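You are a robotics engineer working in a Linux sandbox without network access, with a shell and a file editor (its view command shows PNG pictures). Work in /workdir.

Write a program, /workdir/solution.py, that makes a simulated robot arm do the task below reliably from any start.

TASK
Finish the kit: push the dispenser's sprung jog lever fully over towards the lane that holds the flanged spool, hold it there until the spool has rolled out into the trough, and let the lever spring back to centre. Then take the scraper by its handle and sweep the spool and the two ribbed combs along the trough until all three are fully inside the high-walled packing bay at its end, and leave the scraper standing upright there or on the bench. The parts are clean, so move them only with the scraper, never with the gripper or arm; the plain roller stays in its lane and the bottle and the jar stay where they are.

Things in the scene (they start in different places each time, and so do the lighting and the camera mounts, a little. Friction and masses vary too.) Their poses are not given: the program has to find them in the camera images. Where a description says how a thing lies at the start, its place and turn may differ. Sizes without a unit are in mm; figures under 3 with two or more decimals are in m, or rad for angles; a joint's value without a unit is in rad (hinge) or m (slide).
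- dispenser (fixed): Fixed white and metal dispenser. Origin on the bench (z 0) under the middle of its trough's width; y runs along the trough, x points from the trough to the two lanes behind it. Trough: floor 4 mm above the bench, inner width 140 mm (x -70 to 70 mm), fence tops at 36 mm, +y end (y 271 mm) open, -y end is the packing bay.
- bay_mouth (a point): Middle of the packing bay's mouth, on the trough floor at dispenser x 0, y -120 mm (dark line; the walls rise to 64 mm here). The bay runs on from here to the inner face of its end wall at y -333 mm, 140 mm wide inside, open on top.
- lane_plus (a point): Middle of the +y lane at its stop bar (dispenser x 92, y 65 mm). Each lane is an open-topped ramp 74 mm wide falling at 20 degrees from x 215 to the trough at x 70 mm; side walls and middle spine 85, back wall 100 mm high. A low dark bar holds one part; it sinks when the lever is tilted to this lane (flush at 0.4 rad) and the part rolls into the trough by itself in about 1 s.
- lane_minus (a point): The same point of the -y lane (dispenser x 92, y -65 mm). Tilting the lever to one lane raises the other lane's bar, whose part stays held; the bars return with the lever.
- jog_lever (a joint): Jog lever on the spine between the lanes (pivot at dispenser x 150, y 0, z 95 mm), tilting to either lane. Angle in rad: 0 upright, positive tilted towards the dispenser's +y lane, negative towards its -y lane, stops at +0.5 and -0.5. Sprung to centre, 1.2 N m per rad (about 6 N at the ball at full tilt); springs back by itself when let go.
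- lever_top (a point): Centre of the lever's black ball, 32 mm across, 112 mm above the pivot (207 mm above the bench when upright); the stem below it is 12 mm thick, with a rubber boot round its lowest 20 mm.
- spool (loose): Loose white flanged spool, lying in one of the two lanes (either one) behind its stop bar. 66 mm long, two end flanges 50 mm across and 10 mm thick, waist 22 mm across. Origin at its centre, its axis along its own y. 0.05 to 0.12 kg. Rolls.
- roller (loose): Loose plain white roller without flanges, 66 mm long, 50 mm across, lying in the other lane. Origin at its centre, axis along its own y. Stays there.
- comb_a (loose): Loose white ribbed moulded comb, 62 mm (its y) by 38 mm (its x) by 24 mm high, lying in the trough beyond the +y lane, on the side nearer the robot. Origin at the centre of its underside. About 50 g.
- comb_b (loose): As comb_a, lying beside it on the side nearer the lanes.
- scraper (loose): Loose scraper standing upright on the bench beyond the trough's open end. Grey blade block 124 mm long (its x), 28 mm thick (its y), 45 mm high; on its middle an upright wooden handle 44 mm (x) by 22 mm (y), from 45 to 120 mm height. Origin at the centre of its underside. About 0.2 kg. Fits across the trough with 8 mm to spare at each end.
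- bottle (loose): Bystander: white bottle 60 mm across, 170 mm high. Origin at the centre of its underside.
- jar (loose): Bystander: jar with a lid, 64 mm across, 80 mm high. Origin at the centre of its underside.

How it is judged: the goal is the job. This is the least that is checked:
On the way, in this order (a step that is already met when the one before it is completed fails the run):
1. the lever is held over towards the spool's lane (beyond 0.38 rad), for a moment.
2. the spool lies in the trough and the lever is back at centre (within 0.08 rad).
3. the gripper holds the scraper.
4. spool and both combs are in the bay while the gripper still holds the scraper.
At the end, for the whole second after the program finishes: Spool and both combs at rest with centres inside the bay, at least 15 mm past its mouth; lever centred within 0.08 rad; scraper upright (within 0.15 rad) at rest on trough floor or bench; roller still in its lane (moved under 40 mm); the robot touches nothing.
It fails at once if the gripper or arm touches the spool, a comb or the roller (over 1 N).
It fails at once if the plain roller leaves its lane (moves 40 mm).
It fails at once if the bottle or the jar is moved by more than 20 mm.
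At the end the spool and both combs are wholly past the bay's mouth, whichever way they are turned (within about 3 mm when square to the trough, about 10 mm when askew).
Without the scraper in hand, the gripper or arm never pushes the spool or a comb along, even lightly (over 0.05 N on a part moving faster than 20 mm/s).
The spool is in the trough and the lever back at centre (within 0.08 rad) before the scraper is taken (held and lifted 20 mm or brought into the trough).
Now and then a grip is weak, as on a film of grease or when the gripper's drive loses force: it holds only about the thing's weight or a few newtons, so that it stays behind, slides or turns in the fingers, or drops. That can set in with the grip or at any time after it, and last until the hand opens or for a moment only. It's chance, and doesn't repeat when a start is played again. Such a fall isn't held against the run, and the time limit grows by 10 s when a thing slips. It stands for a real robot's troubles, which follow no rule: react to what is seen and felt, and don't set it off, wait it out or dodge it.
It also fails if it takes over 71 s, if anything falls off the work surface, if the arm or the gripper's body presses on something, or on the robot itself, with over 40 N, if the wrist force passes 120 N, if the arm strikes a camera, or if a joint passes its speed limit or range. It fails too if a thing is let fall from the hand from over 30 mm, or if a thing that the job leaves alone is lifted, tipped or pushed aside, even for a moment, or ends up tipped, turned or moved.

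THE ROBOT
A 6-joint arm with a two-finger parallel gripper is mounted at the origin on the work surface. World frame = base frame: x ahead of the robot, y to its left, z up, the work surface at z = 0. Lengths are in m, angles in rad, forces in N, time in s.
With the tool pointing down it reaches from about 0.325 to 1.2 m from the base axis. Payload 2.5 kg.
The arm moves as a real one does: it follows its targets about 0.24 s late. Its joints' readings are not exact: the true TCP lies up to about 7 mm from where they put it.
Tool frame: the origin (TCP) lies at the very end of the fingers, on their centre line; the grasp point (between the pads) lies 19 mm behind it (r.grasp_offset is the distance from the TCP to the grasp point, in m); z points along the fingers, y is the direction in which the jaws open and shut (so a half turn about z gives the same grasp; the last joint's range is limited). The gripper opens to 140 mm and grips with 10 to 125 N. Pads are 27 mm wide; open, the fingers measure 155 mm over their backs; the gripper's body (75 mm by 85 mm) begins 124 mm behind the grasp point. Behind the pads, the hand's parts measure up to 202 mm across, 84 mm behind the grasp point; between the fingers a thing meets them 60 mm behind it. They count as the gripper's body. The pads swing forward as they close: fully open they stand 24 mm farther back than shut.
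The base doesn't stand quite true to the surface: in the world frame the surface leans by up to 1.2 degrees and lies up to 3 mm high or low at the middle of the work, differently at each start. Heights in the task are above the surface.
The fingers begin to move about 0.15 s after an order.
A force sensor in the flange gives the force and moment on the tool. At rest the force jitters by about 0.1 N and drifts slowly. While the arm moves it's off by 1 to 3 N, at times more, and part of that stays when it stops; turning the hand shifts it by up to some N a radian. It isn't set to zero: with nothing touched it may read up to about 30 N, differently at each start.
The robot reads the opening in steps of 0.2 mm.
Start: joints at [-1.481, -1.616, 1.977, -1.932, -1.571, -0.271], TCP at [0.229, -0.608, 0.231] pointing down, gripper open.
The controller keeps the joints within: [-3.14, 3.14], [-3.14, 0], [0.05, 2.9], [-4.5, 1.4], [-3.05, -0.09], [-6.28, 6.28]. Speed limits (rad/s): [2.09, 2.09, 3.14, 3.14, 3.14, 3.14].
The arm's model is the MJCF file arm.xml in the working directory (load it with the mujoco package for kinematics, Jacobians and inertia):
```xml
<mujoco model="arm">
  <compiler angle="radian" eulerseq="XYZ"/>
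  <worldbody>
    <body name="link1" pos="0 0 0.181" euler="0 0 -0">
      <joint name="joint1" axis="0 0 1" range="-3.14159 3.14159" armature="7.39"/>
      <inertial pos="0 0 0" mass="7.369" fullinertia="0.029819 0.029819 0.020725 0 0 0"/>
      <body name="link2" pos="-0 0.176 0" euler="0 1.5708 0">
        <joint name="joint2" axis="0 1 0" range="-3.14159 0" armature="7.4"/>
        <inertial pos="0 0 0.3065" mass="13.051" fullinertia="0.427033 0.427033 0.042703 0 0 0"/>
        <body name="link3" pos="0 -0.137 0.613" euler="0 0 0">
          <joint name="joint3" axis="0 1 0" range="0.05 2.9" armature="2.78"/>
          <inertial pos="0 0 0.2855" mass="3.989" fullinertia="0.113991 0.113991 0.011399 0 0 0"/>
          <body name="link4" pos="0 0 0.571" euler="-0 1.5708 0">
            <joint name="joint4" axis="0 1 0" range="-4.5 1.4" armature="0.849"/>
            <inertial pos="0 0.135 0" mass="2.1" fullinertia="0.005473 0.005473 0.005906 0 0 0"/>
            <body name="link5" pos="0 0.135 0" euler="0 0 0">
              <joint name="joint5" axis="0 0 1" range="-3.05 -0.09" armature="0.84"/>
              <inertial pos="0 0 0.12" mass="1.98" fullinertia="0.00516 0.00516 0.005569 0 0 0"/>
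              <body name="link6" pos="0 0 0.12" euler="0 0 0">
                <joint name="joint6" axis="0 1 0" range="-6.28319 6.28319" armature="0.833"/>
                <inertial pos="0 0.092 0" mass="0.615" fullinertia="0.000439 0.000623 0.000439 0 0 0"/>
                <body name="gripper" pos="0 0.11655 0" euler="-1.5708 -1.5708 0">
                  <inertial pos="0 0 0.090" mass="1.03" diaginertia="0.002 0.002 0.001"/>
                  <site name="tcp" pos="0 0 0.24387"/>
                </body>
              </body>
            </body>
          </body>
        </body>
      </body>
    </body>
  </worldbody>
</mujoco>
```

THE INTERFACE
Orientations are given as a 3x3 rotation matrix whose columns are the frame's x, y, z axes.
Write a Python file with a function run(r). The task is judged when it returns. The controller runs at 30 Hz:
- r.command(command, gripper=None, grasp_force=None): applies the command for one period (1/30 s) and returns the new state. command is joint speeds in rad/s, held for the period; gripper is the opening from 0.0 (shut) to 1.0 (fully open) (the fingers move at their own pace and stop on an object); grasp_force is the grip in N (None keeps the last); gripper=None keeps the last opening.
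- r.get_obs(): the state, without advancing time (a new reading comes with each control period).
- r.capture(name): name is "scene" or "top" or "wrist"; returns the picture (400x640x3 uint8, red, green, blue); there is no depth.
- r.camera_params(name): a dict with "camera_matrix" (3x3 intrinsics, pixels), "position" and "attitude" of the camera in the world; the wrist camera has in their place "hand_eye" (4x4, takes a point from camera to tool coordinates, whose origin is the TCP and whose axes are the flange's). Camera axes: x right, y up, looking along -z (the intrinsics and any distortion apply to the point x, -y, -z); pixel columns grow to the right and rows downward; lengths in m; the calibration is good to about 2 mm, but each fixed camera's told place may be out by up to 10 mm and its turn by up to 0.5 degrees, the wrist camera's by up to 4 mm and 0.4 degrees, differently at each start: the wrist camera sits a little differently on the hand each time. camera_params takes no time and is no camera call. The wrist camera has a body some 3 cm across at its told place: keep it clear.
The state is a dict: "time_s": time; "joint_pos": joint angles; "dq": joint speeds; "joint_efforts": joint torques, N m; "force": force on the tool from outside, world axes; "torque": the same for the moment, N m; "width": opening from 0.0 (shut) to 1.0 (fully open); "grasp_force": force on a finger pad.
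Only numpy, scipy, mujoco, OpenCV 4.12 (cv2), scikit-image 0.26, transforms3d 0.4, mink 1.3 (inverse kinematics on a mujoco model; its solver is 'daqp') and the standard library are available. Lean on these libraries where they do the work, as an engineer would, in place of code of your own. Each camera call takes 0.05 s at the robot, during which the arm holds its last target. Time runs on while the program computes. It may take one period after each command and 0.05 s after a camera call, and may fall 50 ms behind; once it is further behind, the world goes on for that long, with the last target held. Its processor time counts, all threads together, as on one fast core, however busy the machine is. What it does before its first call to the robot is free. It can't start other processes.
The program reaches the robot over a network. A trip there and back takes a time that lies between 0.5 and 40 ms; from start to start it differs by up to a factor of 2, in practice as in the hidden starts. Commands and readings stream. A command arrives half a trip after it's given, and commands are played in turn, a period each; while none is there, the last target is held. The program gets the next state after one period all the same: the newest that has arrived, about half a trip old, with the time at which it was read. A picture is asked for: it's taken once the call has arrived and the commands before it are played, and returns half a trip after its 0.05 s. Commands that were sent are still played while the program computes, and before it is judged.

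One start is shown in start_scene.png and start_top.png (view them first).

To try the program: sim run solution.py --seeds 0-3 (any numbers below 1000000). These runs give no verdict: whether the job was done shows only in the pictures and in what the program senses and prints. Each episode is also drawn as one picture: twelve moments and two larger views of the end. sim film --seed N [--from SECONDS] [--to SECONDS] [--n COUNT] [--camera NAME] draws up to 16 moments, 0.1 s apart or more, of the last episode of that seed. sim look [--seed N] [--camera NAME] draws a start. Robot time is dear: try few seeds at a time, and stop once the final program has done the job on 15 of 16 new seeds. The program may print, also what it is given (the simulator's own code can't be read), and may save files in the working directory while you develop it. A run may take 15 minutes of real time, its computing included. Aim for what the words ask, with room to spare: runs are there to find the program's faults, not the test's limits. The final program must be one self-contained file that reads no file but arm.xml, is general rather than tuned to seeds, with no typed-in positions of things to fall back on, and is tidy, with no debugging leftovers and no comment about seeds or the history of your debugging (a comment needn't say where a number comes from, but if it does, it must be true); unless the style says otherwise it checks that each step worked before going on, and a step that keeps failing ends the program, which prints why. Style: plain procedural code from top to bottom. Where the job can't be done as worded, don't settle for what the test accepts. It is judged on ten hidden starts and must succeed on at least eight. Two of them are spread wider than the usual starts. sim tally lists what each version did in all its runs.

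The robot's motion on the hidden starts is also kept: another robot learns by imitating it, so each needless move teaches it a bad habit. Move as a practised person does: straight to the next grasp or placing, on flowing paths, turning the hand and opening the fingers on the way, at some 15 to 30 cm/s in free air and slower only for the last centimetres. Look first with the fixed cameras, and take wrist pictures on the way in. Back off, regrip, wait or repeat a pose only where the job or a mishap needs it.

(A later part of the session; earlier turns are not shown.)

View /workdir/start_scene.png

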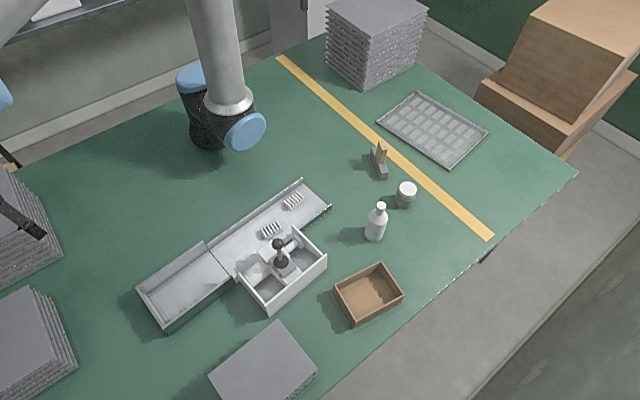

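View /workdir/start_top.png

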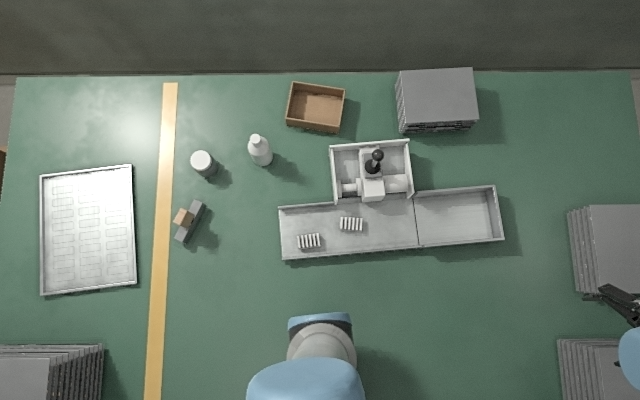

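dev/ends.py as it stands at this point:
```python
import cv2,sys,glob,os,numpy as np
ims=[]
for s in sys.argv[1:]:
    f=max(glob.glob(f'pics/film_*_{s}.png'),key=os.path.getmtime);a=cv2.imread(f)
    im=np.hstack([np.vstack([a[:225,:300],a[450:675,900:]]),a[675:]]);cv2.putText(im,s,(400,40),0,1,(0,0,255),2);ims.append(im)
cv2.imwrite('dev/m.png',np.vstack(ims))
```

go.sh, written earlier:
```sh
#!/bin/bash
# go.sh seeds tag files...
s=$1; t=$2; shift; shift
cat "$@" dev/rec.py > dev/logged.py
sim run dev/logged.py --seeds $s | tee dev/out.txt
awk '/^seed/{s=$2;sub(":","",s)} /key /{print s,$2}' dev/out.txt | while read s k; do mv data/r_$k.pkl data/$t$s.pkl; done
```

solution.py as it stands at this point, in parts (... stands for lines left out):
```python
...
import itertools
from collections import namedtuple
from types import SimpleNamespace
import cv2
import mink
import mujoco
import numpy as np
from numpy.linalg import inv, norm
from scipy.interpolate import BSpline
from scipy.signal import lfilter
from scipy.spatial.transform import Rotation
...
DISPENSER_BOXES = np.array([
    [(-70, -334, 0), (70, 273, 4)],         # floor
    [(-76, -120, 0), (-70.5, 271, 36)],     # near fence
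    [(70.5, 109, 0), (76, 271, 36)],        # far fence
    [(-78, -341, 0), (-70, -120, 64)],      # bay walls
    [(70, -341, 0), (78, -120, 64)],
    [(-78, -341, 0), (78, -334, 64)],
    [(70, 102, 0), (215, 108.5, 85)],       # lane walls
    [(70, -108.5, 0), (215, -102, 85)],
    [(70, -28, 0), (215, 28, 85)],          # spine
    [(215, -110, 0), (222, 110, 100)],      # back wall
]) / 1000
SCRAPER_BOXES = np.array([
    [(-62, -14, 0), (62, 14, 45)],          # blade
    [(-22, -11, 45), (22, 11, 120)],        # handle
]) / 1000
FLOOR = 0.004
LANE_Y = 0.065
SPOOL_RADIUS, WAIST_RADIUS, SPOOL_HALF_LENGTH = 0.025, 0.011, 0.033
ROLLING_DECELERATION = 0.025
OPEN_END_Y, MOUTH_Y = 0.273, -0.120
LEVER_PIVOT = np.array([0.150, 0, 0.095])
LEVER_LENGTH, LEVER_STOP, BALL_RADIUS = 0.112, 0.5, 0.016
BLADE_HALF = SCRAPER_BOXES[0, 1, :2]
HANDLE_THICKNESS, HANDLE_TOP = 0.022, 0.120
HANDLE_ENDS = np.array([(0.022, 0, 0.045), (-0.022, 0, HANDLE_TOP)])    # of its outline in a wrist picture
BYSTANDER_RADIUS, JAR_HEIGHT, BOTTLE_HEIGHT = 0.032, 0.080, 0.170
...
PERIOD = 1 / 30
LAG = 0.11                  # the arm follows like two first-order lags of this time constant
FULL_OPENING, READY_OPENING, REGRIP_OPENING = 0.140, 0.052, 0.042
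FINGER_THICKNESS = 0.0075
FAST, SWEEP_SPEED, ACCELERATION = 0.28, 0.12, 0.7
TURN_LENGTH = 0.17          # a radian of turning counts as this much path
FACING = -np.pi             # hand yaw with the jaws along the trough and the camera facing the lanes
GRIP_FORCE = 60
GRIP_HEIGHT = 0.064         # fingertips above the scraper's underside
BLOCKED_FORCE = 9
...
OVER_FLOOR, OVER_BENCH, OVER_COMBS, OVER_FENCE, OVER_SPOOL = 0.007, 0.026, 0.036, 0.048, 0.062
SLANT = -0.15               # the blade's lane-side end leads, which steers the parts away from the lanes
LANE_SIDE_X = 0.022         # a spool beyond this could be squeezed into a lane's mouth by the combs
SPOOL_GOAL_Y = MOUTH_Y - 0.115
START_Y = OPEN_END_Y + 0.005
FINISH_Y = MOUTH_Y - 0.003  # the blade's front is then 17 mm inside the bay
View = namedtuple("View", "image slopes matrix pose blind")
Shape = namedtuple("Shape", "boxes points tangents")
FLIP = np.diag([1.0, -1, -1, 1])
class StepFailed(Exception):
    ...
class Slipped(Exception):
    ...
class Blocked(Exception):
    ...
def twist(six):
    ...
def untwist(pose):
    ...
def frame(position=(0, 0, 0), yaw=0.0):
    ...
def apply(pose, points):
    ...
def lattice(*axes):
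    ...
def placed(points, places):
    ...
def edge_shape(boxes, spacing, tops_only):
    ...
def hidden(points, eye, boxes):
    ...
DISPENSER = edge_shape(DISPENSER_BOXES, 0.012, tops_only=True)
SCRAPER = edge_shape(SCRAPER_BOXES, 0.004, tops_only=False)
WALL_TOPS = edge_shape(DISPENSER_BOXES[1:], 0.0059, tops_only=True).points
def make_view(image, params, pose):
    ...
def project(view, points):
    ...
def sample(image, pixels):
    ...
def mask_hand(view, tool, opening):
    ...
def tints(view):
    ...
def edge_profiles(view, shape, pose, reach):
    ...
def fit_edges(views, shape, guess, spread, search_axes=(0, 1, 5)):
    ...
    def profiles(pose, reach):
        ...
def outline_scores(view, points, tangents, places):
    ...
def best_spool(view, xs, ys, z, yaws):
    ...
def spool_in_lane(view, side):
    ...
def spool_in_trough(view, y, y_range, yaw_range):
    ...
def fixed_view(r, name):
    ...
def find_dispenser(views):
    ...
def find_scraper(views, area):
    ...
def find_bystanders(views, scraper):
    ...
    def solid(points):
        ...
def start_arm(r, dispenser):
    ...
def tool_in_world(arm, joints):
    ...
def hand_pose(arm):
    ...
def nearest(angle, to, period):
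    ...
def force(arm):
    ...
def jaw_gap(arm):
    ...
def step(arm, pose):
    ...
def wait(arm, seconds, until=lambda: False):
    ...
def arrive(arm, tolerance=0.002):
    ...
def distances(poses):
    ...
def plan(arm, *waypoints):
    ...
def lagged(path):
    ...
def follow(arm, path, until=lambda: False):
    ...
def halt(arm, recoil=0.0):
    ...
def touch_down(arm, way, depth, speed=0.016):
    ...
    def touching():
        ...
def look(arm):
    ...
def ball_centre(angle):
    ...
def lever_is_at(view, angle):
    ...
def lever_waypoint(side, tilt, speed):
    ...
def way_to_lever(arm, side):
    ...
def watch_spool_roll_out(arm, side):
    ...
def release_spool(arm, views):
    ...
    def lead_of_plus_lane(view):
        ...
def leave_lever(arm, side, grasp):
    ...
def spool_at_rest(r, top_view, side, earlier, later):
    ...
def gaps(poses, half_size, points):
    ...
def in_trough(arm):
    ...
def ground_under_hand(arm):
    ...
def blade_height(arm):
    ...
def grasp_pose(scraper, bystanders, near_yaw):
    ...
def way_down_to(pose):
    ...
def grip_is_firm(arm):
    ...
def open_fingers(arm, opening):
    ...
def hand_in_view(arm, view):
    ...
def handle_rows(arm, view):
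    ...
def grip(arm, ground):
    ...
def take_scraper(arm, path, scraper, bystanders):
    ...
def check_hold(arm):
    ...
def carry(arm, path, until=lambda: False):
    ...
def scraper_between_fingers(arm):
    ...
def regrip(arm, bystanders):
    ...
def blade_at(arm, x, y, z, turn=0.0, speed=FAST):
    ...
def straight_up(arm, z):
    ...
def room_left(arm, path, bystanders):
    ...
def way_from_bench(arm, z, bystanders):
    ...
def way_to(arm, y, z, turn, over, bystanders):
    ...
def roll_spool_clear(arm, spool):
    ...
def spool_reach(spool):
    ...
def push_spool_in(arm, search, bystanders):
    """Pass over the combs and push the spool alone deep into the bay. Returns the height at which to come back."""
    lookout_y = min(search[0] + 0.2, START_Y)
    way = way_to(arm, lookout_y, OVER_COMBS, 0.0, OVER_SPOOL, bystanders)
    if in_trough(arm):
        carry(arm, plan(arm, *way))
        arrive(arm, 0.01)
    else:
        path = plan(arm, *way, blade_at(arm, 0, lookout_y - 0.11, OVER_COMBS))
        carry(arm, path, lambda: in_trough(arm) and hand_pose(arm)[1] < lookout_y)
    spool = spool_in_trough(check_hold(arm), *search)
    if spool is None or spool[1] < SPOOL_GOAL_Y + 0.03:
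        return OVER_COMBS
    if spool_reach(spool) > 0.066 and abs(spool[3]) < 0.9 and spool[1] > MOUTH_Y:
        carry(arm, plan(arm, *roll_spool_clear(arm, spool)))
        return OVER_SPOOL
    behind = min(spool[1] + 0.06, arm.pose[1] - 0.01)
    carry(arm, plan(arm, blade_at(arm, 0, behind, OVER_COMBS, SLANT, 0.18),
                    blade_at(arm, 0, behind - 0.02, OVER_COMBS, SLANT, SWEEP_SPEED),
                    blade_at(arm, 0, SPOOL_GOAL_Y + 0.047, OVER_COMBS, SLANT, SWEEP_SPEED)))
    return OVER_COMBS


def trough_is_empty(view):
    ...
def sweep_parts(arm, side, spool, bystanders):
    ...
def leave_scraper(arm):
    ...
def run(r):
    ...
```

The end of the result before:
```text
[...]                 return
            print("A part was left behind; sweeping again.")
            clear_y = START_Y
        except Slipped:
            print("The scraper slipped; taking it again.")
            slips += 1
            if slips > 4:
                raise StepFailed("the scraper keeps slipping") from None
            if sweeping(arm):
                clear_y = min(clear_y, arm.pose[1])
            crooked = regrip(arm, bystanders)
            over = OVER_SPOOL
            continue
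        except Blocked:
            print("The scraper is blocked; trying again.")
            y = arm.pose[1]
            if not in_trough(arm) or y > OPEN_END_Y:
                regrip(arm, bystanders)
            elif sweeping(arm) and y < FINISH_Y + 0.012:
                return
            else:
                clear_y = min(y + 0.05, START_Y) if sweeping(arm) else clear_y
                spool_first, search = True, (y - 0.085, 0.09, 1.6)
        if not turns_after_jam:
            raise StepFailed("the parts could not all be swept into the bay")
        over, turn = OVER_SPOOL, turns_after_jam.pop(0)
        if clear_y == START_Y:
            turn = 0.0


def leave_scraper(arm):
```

```bash
cd /workdir; export OMP_NUM_THREADS=1; F=' look \|lane\|lever\|spool \[\|drawn\|key\|printed'; echo 'FAULT=(1.95,99,False)' > dev/f.py; dev/go.sh 108 ls dev/main.py dev/loose.py dev/f.py | grep -v "$F"; echo 'FAULT=(0.1,99,True)' > dev/f.py; dev/go.sh 102 ls dev/main.py dev/loose.py dev/f.py | grep -v "$F"; dev/go.sh 4 jam dev/main.py dev/jam.py | grep -v "$F";  python dev/ends.py 108 102 4
```

View /workdir/dev/m.png

```text
seed 108: ran (31.9 s, 1.81 s of it while the program computed)
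  peaks (forces smoothed over 0.04 s; joint_speed as a share of its limit): {'wrist_N': 33.89, 'joint_speed': 0.49}
    1.3333 [0.14  0.51  0.08  0.195 0.355 0.17 ]
      scraper [-142.9  429.5   -3.7   -0.4    0.  2417.8] 0.77 [-0.143  0.432  0.06  -3.848]
      grip [  0.      0.025 -60.999] [-1.074 -1.578]
      way 0.036 0.07 [] 0.0011877593902610605 0
      rows [0. 1.]
      rows [0. 0.]
      LOOSE 13.6583
      rows [0. 0.]
      rows [0. 2.]
      rows [-3. -8.]
      SLIP 14.15 0.02356 0.262897639482083
    The scraper slipped; taking it again.
      regrip [-0.     0.121  0.004] [ 0.001  0.121  0.097 -3.141]
      regrip [-0.     0.123  0.004] [ 0.001  0.123  0.097 -3.142]
      grip [  0.      1.008 -64.841] [ 0.862 -1.23 ]
      rows [0. 0.]
      rows [0. 0.]
      rows [0. 1.]
      touch True 37.97975873210339 [-8.6 -8.7 -8.9 -4.2]
      rows [-1.  0.]
      rows [-1.  0.]
      rows [0. 0.]
      rows [0. 0.]
      rows [0. 0.]
      rows [-1.  0.]
      rows [0. 0.]
      rows [0. 2.]
      rows [0. 1.]
      ribs 0.015898217
      touch True 1.3970149520392967 [-8.3 -8.5 -8.3 15.7]
      standing 0.8468085106382979
    Done: the spool and both combs are in the bay, and the scraper stands at its mouth.
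1 run
seed 102: ran (21.96 s, 0.85 s of it while the program computed)
  peaks (forces smoothed over 0.04 s; joint_speed as a share of its limit): {'wrist_N': 28.63, 'joint_speed': 0.46}
    0.5417 [0.19  0.38  0.08  0.22  0.245 0.17 ]
      scraper [-93.3 406.6  -1.4   4.6   1.3 277.2] 0.81 [-0.094  0.405  0.062 -2.857]
      grip [  0.      1.771 -63.225] [1.011 1.956]
      way 0.026 0.07 [] 0.0015666504127231267 0
      LOOSE 10.9833
      rows [-22. -39.]
      SLIP 11.6083 0.0213 58.0
    The scraper slipped; taking it again.
      regrip [-0.053  0.376  0.004] [-0.045  0.377  0.088 -3.006]
      regrip [-0.055  0.376  0.005] [-0.046  0.378  0.088 -3.003]
      grip [  0.      2.401 -64.737] [1.143 2.959]
      way 0.026 0.07 [] 0.002320699907077857 0
      rows [0. 0.]
      rows [-1.  1.]
      rows [-1.  2.]
      rows [-1.  1.]
      ribs 0.030029334
      touch True 0.6681657374654482 [-2.2 -2.3 -1.9 15.1]
      standing 0.7872340425531915
    Done: the spool and both combs are in the bay, and the scraper stands at its mouth.
1 run
seed 4: ran (29.5 s, 1.45 s of it while the program computed)
  peaks (forces smoothed over 0.04 s; joint_speed as a share of its limit): {'wrist_N': 54.38, 'joint_speed': 0.45}
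    0.9 [0.05  0.34  0.08  0.13  0.195 0.17 ]
      scraper [-105.5  350.2    1.8    0.3   -3.9 3007.1] 0.84 [-0.107  0.346  0.067 -3.286]
      grip [  0.      0.495 -66.449] [-2.149 -0.776]
      way 0.048 0 [(np.float64(-0.001663965045542573), np.float64(0.2154477896316101), np.float64(-0.13452918096382627))] 0.0012499786275909268 65
      rows [0. 0.]
      rows [0. 0.]
      rows [0. 1.]
      rows [1. 1.]
      BLOCKED 15.225 [-6.553 31.46   3.197] [-0.    -0.017  0.073 -3.279]
      rows [1. 2.]
    The scraper is blocked; trying again.
      rows [1. 1.]
      rows [1. 1.]
      rows [1. 1.]
      touch True 36.7186360871329 [-3.  -3.2 -3.3  5.5]
      rows [1. 1.]
      rows [1. 1.]
      rows [1. 1.]
      rows [1. 0.]
      rows [1. 1.]
      rows [1. 1.]
      ribs 0.011856736
      touch True 0.4556948630432406 [-2.9 -3.6 -3.   1.4]
      standing 0.8425531914893617
    Done: the spool and both combs are in the bay, and the scraper stands at its mouth.
1 run
```

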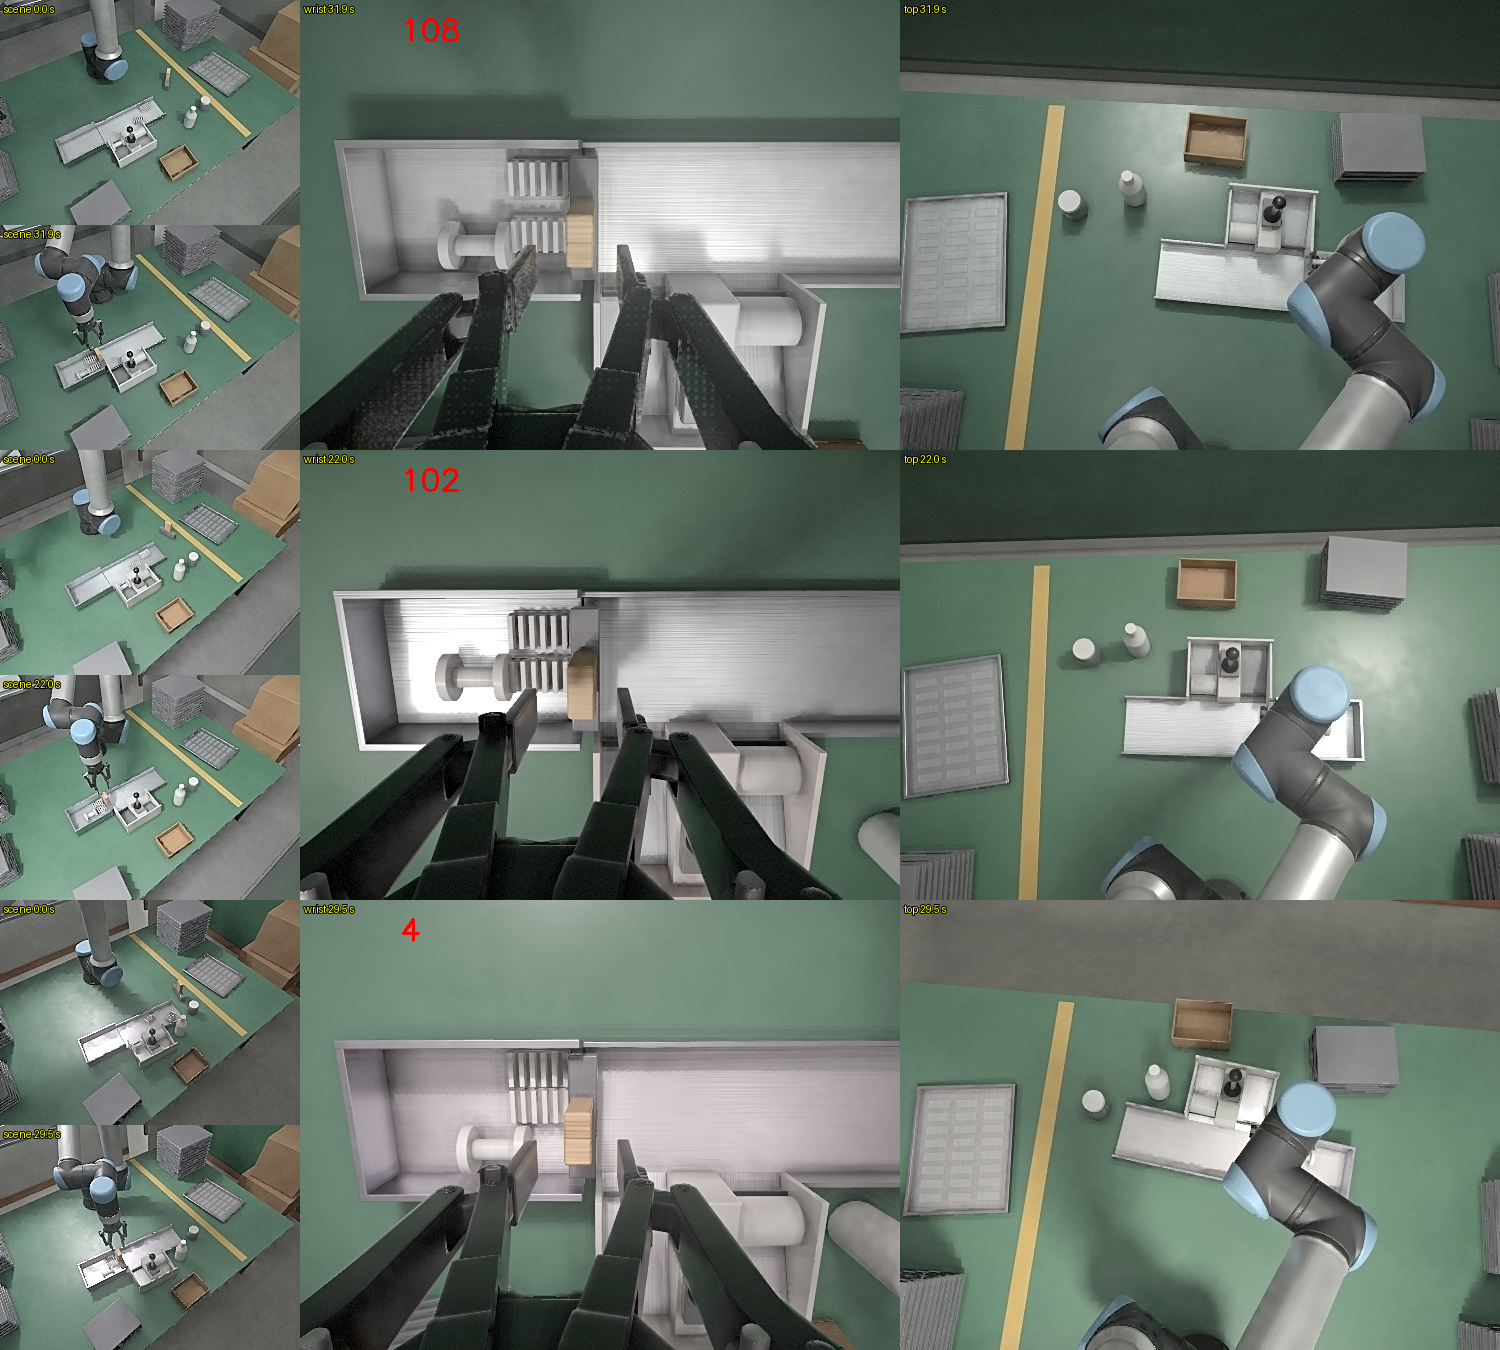

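```bash
cd /workdir; export OMP_NUM_THREADS=1; F=' look \|lane\|lever\|spool \[\|drawn\|key\|printed\|rows \['; cat > dev/oncomb.py <<'EOF'
_st=step;_done=[]
def step(arm,pose):
    _st(arm,pose)
    if not _done and arm.gripped_at and in_trough(arm) and hand_pose(arm)[1]<.19:
        _done.append(1);halt(arm);raise Slipped
EOF
dev/go.sh 108 oc dev/main.py dev/oncomb.py | grep -v "$F"; sim film --seed 108 --from 14 --to 25 --n 16 --camera wrist | tee /tmp/o; cp $(awk '{print $2}' /tmp/o) dev/m.png
```

View /workdir/dev/m.png

```text
seed 108: ran (37.27 s, 2.35 s of it while the program computed)
  peaks (forces smoothed over 0.04 s; joint_speed as a share of its limit): {'wrist_N': 64.67, 'joint_speed': 0.49}
    1.7667 [0.14  0.51  0.08  0.195 0.355 0.17 ]
      scraper [-142.9  429.5   -3.8   -0.5   -0.  2418.2] 0.77 [-0.143  0.432  0.06  -3.848]
      grip [  0.      0.397 -60.925] [-1.185 -1.751]
      way 0.036 0.07 [] 0.0011918282694536224 0
    The scraper slipped; taking it again.
      regrip [-0.     0.174  0.036] [ 0.001  0.174  0.097 -3.141]
      touch True 25.573863117257936 [-8.1 -7.4 -8.   4.2]
      regrip [0.016 0.175 0.028] [ 0.001  0.175  0.086 -3.142]
      grip [  0.      1.272 -63.741] [ 0.534 10.757]
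      regrip [0.016 0.276 0.072] [ 0.016  0.277  0.133 -3.141]
      touch True 28.12914439075273 [-7.5 -6.9 -6.  21.6]
      regrip [ 0.004  0.278 -0.   ] [ 0.015  0.278  0.092 -3.142]
      grip [  0.      0.991 -64.654] [0.781 0.578]
      BLOCKED 25.875 [ 1.818 11.074  3.033] [ 0.    -0.031  0.071 -3.274]
    The scraper is blocked; trying again.
      ribs 0.015441907
      touch True -2.7912312609457284 [-8.3 -8.8 -8.9  5.7]
      standing 0.8170212765957446
    Done: the spool and both combs are in the bay, and the scraper stands at its mouth.
1 run
picture: /workdir/pics/part_7_108.png
```

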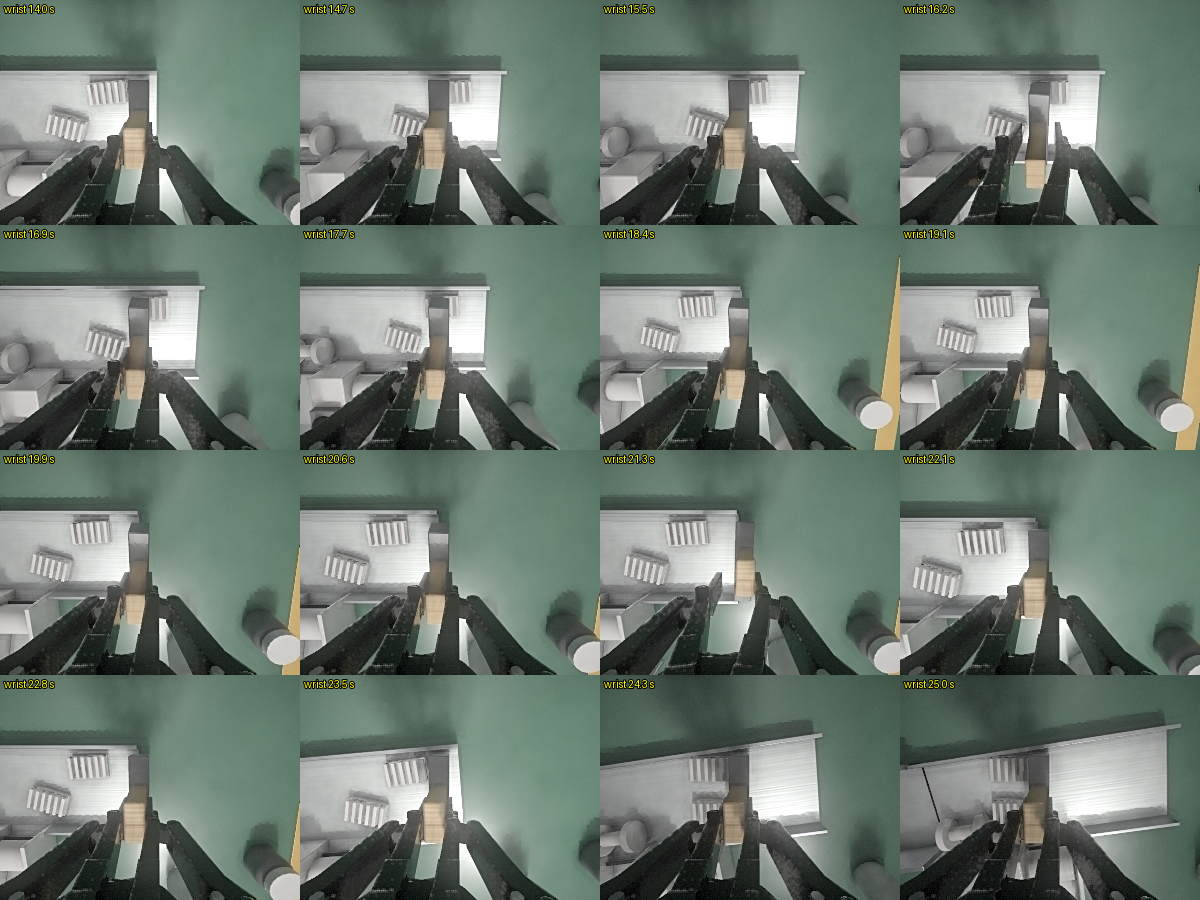

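```bash
cd /workdir; export OMP_NUM_THREADS=1; F=' look \|lane\|lever\|drawn\|key\|printed\|rows \['; cat > dev/e.py <<'EOF'
exec(open('dev/ed.py').read())
rep('''    if in_trough(arm):
        carry(arm, plan(arm, *way))
''','''    if in_trough(arm):
        if arm.pose[1] > lookout_y + 0.02:
            way = [straight_up(arm, OVER_COMBS), blade_at(arm, 0, arm.pose[1] - 0.004, OVER_COMBS + 0.006),
                   blade_at(arm, 0, lookout_y, OVER_COMBS)]
        carry(arm, plan(arm, *way))
''')
save()
EOF
python dev/e.py; dev/go.sh 108 oc dev/main.py dev/oncomb.py | grep -v "$F" | (head -2; tail -14); grep -v '#DBG' dev/main.py > solution.py; awk 'length>120{print FILENAME": "FNR}' solution.py; sed -n '/^# -* holding/,/^# -* sweeping/p' solution.py
```

```text
seed 108: ran (39.43 s, 2.17 s of it while the program computed)
  peaks (forces smoothed over 0.04 s; joint_speed as a share of its limit): {'wrist_N': 63.79, 'joint_speed': 0.49}
# ---------------------------------------------------------------- holding the scraper

def gaps(poses, half_size, points):
    """Distance in plan from a rectangle at each pose (rows) to each point (columns)."""
    local = ((points[:, 0] - poses[:, :1]) + 1j * (points[:, 1] - poses[:, 1:2])) * np.exp(-1j * poses[:, 3:4])
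    return np.hypot((np.abs(local.real) - half_size[0]).clip(0), (np.abs(local.imag) - half_size[1]).clip(0))


def in_trough(arm):
    return abs(arm.pose[0]) < 0.05 and arm.pose[1] < START_Y + 0.01


def ground_under_hand(arm):
    return FLOOR if in_trough(arm) and arm.pose[1] < OPEN_END_Y else 0.0


def blade_height(arm):
    return hand_pose(arm)[2] + arm.scraper_offset[2]


def sweeping(arm):
    return in_trough(arm) and blade_height(arm) < 2 * OVER_FLOOR


def grasp_pose(scraper, bystanders, near_yaw):
    """Hand pose with the jaws across the handle; higher up if the fingers would come close to the jar."""
    x, y, z = apply(scraper, (0, 0, GRIP_HEIGHT))
    pose = np.array([x, y, z, nearest(np.arctan2(scraper[1, 0], scraper[0, 0]), near_yaw, np.pi)])
    if gaps(pose[None], (0.014, READY_OPENING / 2 + FINGER_THICKNESS), bystanders).min() < BYSTANDER_RADIUS + 0.01:
        pose[2] += JAR_HEIGHT + 0.007 - GRIP_HEIGHT
    return pose


def way_down_to(pose):
    x, y, z, yaw = pose
    return [(x, y, HANDLE_TOP + 0.04, yaw, 0.2), (x, y, HANDLE_TOP - 0.01, yaw, 0.18), (x, y, z, yaw, 0.08)]


def grip_is_firm(arm):
    return abs(jaw_gap(arm) - HANDLE_THICKNESS) < 0.004 and arm.state["grasp_force"] > 0.3 * GRIP_FORCE


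def open_fingers(arm, opening):
    arm.opening = opening
    wait(arm, 1.0, lambda: jaw_gap(arm) > HANDLE_THICKNESS + 0.012)


def hand_in_view(arm, view):
    """The hand's frame, z up, when the wrist picture was taken."""
    return view.pose @ FLIP @ inv(arm.hand_eye) @ FLIP


def handle_rows(arm, view):
    """First and last picture row of the wood between the fingers, or None if there is none."""
    ends = project(view, apply(hand_in_view(arm, view), HANDLE_ENDS + arm.scraper_offset))
    rows = np.arange(100, 360)
    strip = lattice(np.arange(-6.0, 7), rows)
    strip[..., 0] += np.interp(rows, ends[:, 1], ends[:, 0])
    wood = sample(tints(view)[1], strip).mean(0)
    runs = np.flatnonzero(np.diff(np.r_[0, wood > max(wood.max() / 2, 0.3), 0])).reshape(-1, 2)
    first, last = max(runs, key=np.ptp, default=(0, 0))
    if last - first < 35:
        return None
    # Shade or glare can make the handle's front too pale to count, but its colour still sets in with a step.
    steps, _ = find_peaks(np.convolve(wood, np.repeat([1, -1], 4) / 4, "same"), height=0.17, distance=8)
    first = min(steps[(steps > first - 32) & (steps < first + 5)], default=first)
    return rows[0] - 0.5 + np.array([first, last])


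def grip(arm, ground):
    """Close on the handle of the scraper that stands at that height, and note how it sits in the fingers."""
    arrive(arm, 0.006)
    for _ in range(3):
        arm.opening = 0.0
        wait(arm, 0.7, lambda: grip_is_firm(arm))
        arm.scraper_offset = np.array([0, 0, ground - hand_pose(arm)[2]])
        view = look(arm)
        rows = handle_rows(arm, view)
        if grip_is_firm(arm) and rows is not None:
            held = hand_in_view(arm, view) @ frame(arm.scraper_offset)
            seen, _, _ = fit_edges([view], SCRAPER, held, (0.004, 0.006, 0.006, 0.01, 0.02, 0.02), (0, 1, 2))
            arm.scraper_offset[1] = (inv(held) @ seen)[1, 3]
            # Something wood-coloured behind the handle would make it seem longer.
            rows[1] = min(rows[1], rows[0] + np.ptp(project(view, apply(held, HANDLE_ENDS))[:, 1]) + 3)
            arm.handle_rows, arm.gripped_at = rows, arm.state["time_s"]
            return
        print("The grip is slack; gripping again.")
        open_fingers(arm, REGRIP_OPENING)
    raise StepFailed("the fingers did not get a firm grip on the scraper's handle")


def take_scraper(arm, path, scraper, bystanders):
    """Finish the path to the handle, correcting it by a wrist picture from just above, and grip."""
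    grasp = path[-1]
    path = follow(arm, path, lambda: norm(arm.pose[:2] - grasp[:2]) < 0.15)
    arm.opening = READY_OPENING
    follow(arm, path, lambda: norm(arm.pose[:2] - grasp[:2]) < 0.005 and arm.pose[2] < 0.21)
    for _ in range(5):
        seen, agreement, _ = fit_edges([look(arm)], SCRAPER, scraper, (0.012, 0.012, 0.005, 0.008, 0.008, 0.08))
        if agreement > 0.4 and jaw_gap(arm) > READY_OPENING - 0.005:
            follow(arm, plan(arm, *way_down_to(grasp_pose(seen, bystanders, grasp[3]))))
            grip(arm, ground_under_hand(arm))
            return
        wait(arm, 0.2)
    raise StepFailed("the scraper was not found under the hand")


def check_hold(arm):
    """Take a wrist picture and make sure that the scraper still sits firmly in the fingers as it was gripped.

    It cannot be stood down on the combs, so a slack grip that has not let it move counts only once past them."""
    over_combs = in_trough(arm) and not sweeping(arm) and LANES_END_Y - BLADE_HALF[1] < hand_pose(arm)[1] < OPEN_END_Y
    if grip_is_firm(arm) or over_combs:
        view = look(arm)
        rows = handle_rows(arm, view)
        if rows is not None and abs(rows[0] - arm.handle_rows[0]) < 3.5 and rows[1] > arm.handle_rows[1] - 7:
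            return view
    halt(arm)
    raise Slipped


def carry(arm, path, until=lambda: False):
    """Follow the path with the scraper, feeling for resistance and watching the grip."""
    usual, unseen = force(arm), 0.0
    for count, pose in enumerate(path):
        if until():
            return
        step(arm, pose)
        unseen += PERIOD
        push = force(arm) - usual
        lifting_off = arm.state["time_s"] < arm.gripped_at + 0.35
        usual += push * (1 if lifting_off else 0.06)
        if not lifting_off and max(norm(push[:2]), push[2]) > BLOCKED_FORCE:
            halt(arm, recoil=0.1)
            arrive(arm)
            check_hold(arm)
            raise Blocked
        due = unseen > (1.3 if sweeping(arm) else 0.6) and count < len(path) - 8
        if due or (unseen > 0.15 and not grip_is_firm(arm)):
            check_hold(arm)
            unseen = 0.0


def scraper_between_fingers(arm):
    """Where the scraper's underside is, if it is upright, by the outline of its handle; None if it is gone."""
    view = look(arm)
    rows = handle_rows(arm, view)
    if rows is None:
        return None
    hand = hand_in_view(arm, view)
    heights = np.arange(ground_under_hand(arm), max(blade_height(arm), FLOOR) + 0.003, 0.001) - hand[2, 3]
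    places = lattice(np.arange(-0.04, 0.04, 0.0005), [0], heights, [0]).reshape(-1, 4)
    misses = np.abs(project(view, apply(hand, placed(HANDLE_ENDS, places)))[..., 1] - rows)
    return apply(hand, places[(3 * misses[:, 0] + misses[:, 1]).argmin(), :3])


def regrip(arm, bystanders):
    """After a slip: stand the scraper down, let go, see where it is and take it again.

    Returns whether it may now sit crooked in the fingers because it stood on a part."""
    arrive(arm)
    ground, over_parts = ground_under_hand(arm), in_trough(arm) and not sweeping(arm)
    place = scraper_between_fingers(arm) if jaw_gap(arm) > HANDLE_THICKNESS / 2 else None
    if place is not None:
        if place[2] > ground + 0.006:
            touch_down(arm, [], blade_height(arm) - ground + 0.005, 0.022)
        open_fingers(arm, REGRIP_OPENING)
        wait(arm, 0.15)
        place = scraper_between_fingers(arm)
    if place is not None:
        raised = over_parts and place[2] > ground + 0.014
        leaning = over_parts and abs(place[0]) > 0.009
        if raised:
            ground = place[2]
        follow(arm, plan(arm, (*grasp_pose(frame((*place[:2], ground), arm.pose[3]), bystanders, arm.pose[3]), 0.1)))
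        grip(arm, ground)
        return raised or leaning
    arm.opening = READY_OPENING if jaw_gap(arm) > HANDLE_THICKNESS / 2 else 0.0
    x, y, _, yaw = arm.pose
    follow(arm, plan(arm, (x, y, 0.26, yaw, FAST)))
    arm.opening = FULL_OPENING
    wait(arm, 1.2, lambda: jaw_gap(arm) > FULL_OPENING - 0.005)
    span = np.arange(-0.25, 0.25, 0.005)
    scraper = find_scraper([look(arm)], lattice(x + span, y + span, [FLOOR / 2])[:, :, 0])
    grasp = grasp_pose(scraper, bystanders, FACING)
    take_scraper(arm, plan(arm, (*grasp[:2], 0.24, grasp[3], FAST), *way_down_to(grasp)), scraper, bystanders)
    return False


def reseat(arm, clear_y, bystanders):
    """Lift the crooked scraper straight back along the trough to clear floor, and regrip it there."""
    x, y, z, yaw = arm.pose
    way = [(x, y, z + 0.036, yaw, FAST), (x, y, z + 0.04, yaw, FAST), (x, max(clear_y, y), z + 0.041, yaw, FAST)]
    carry(arm, plan(arm, *way))
    regrip(arm, bystanders)


# ---------------------------------------------------------------- sweeping
```

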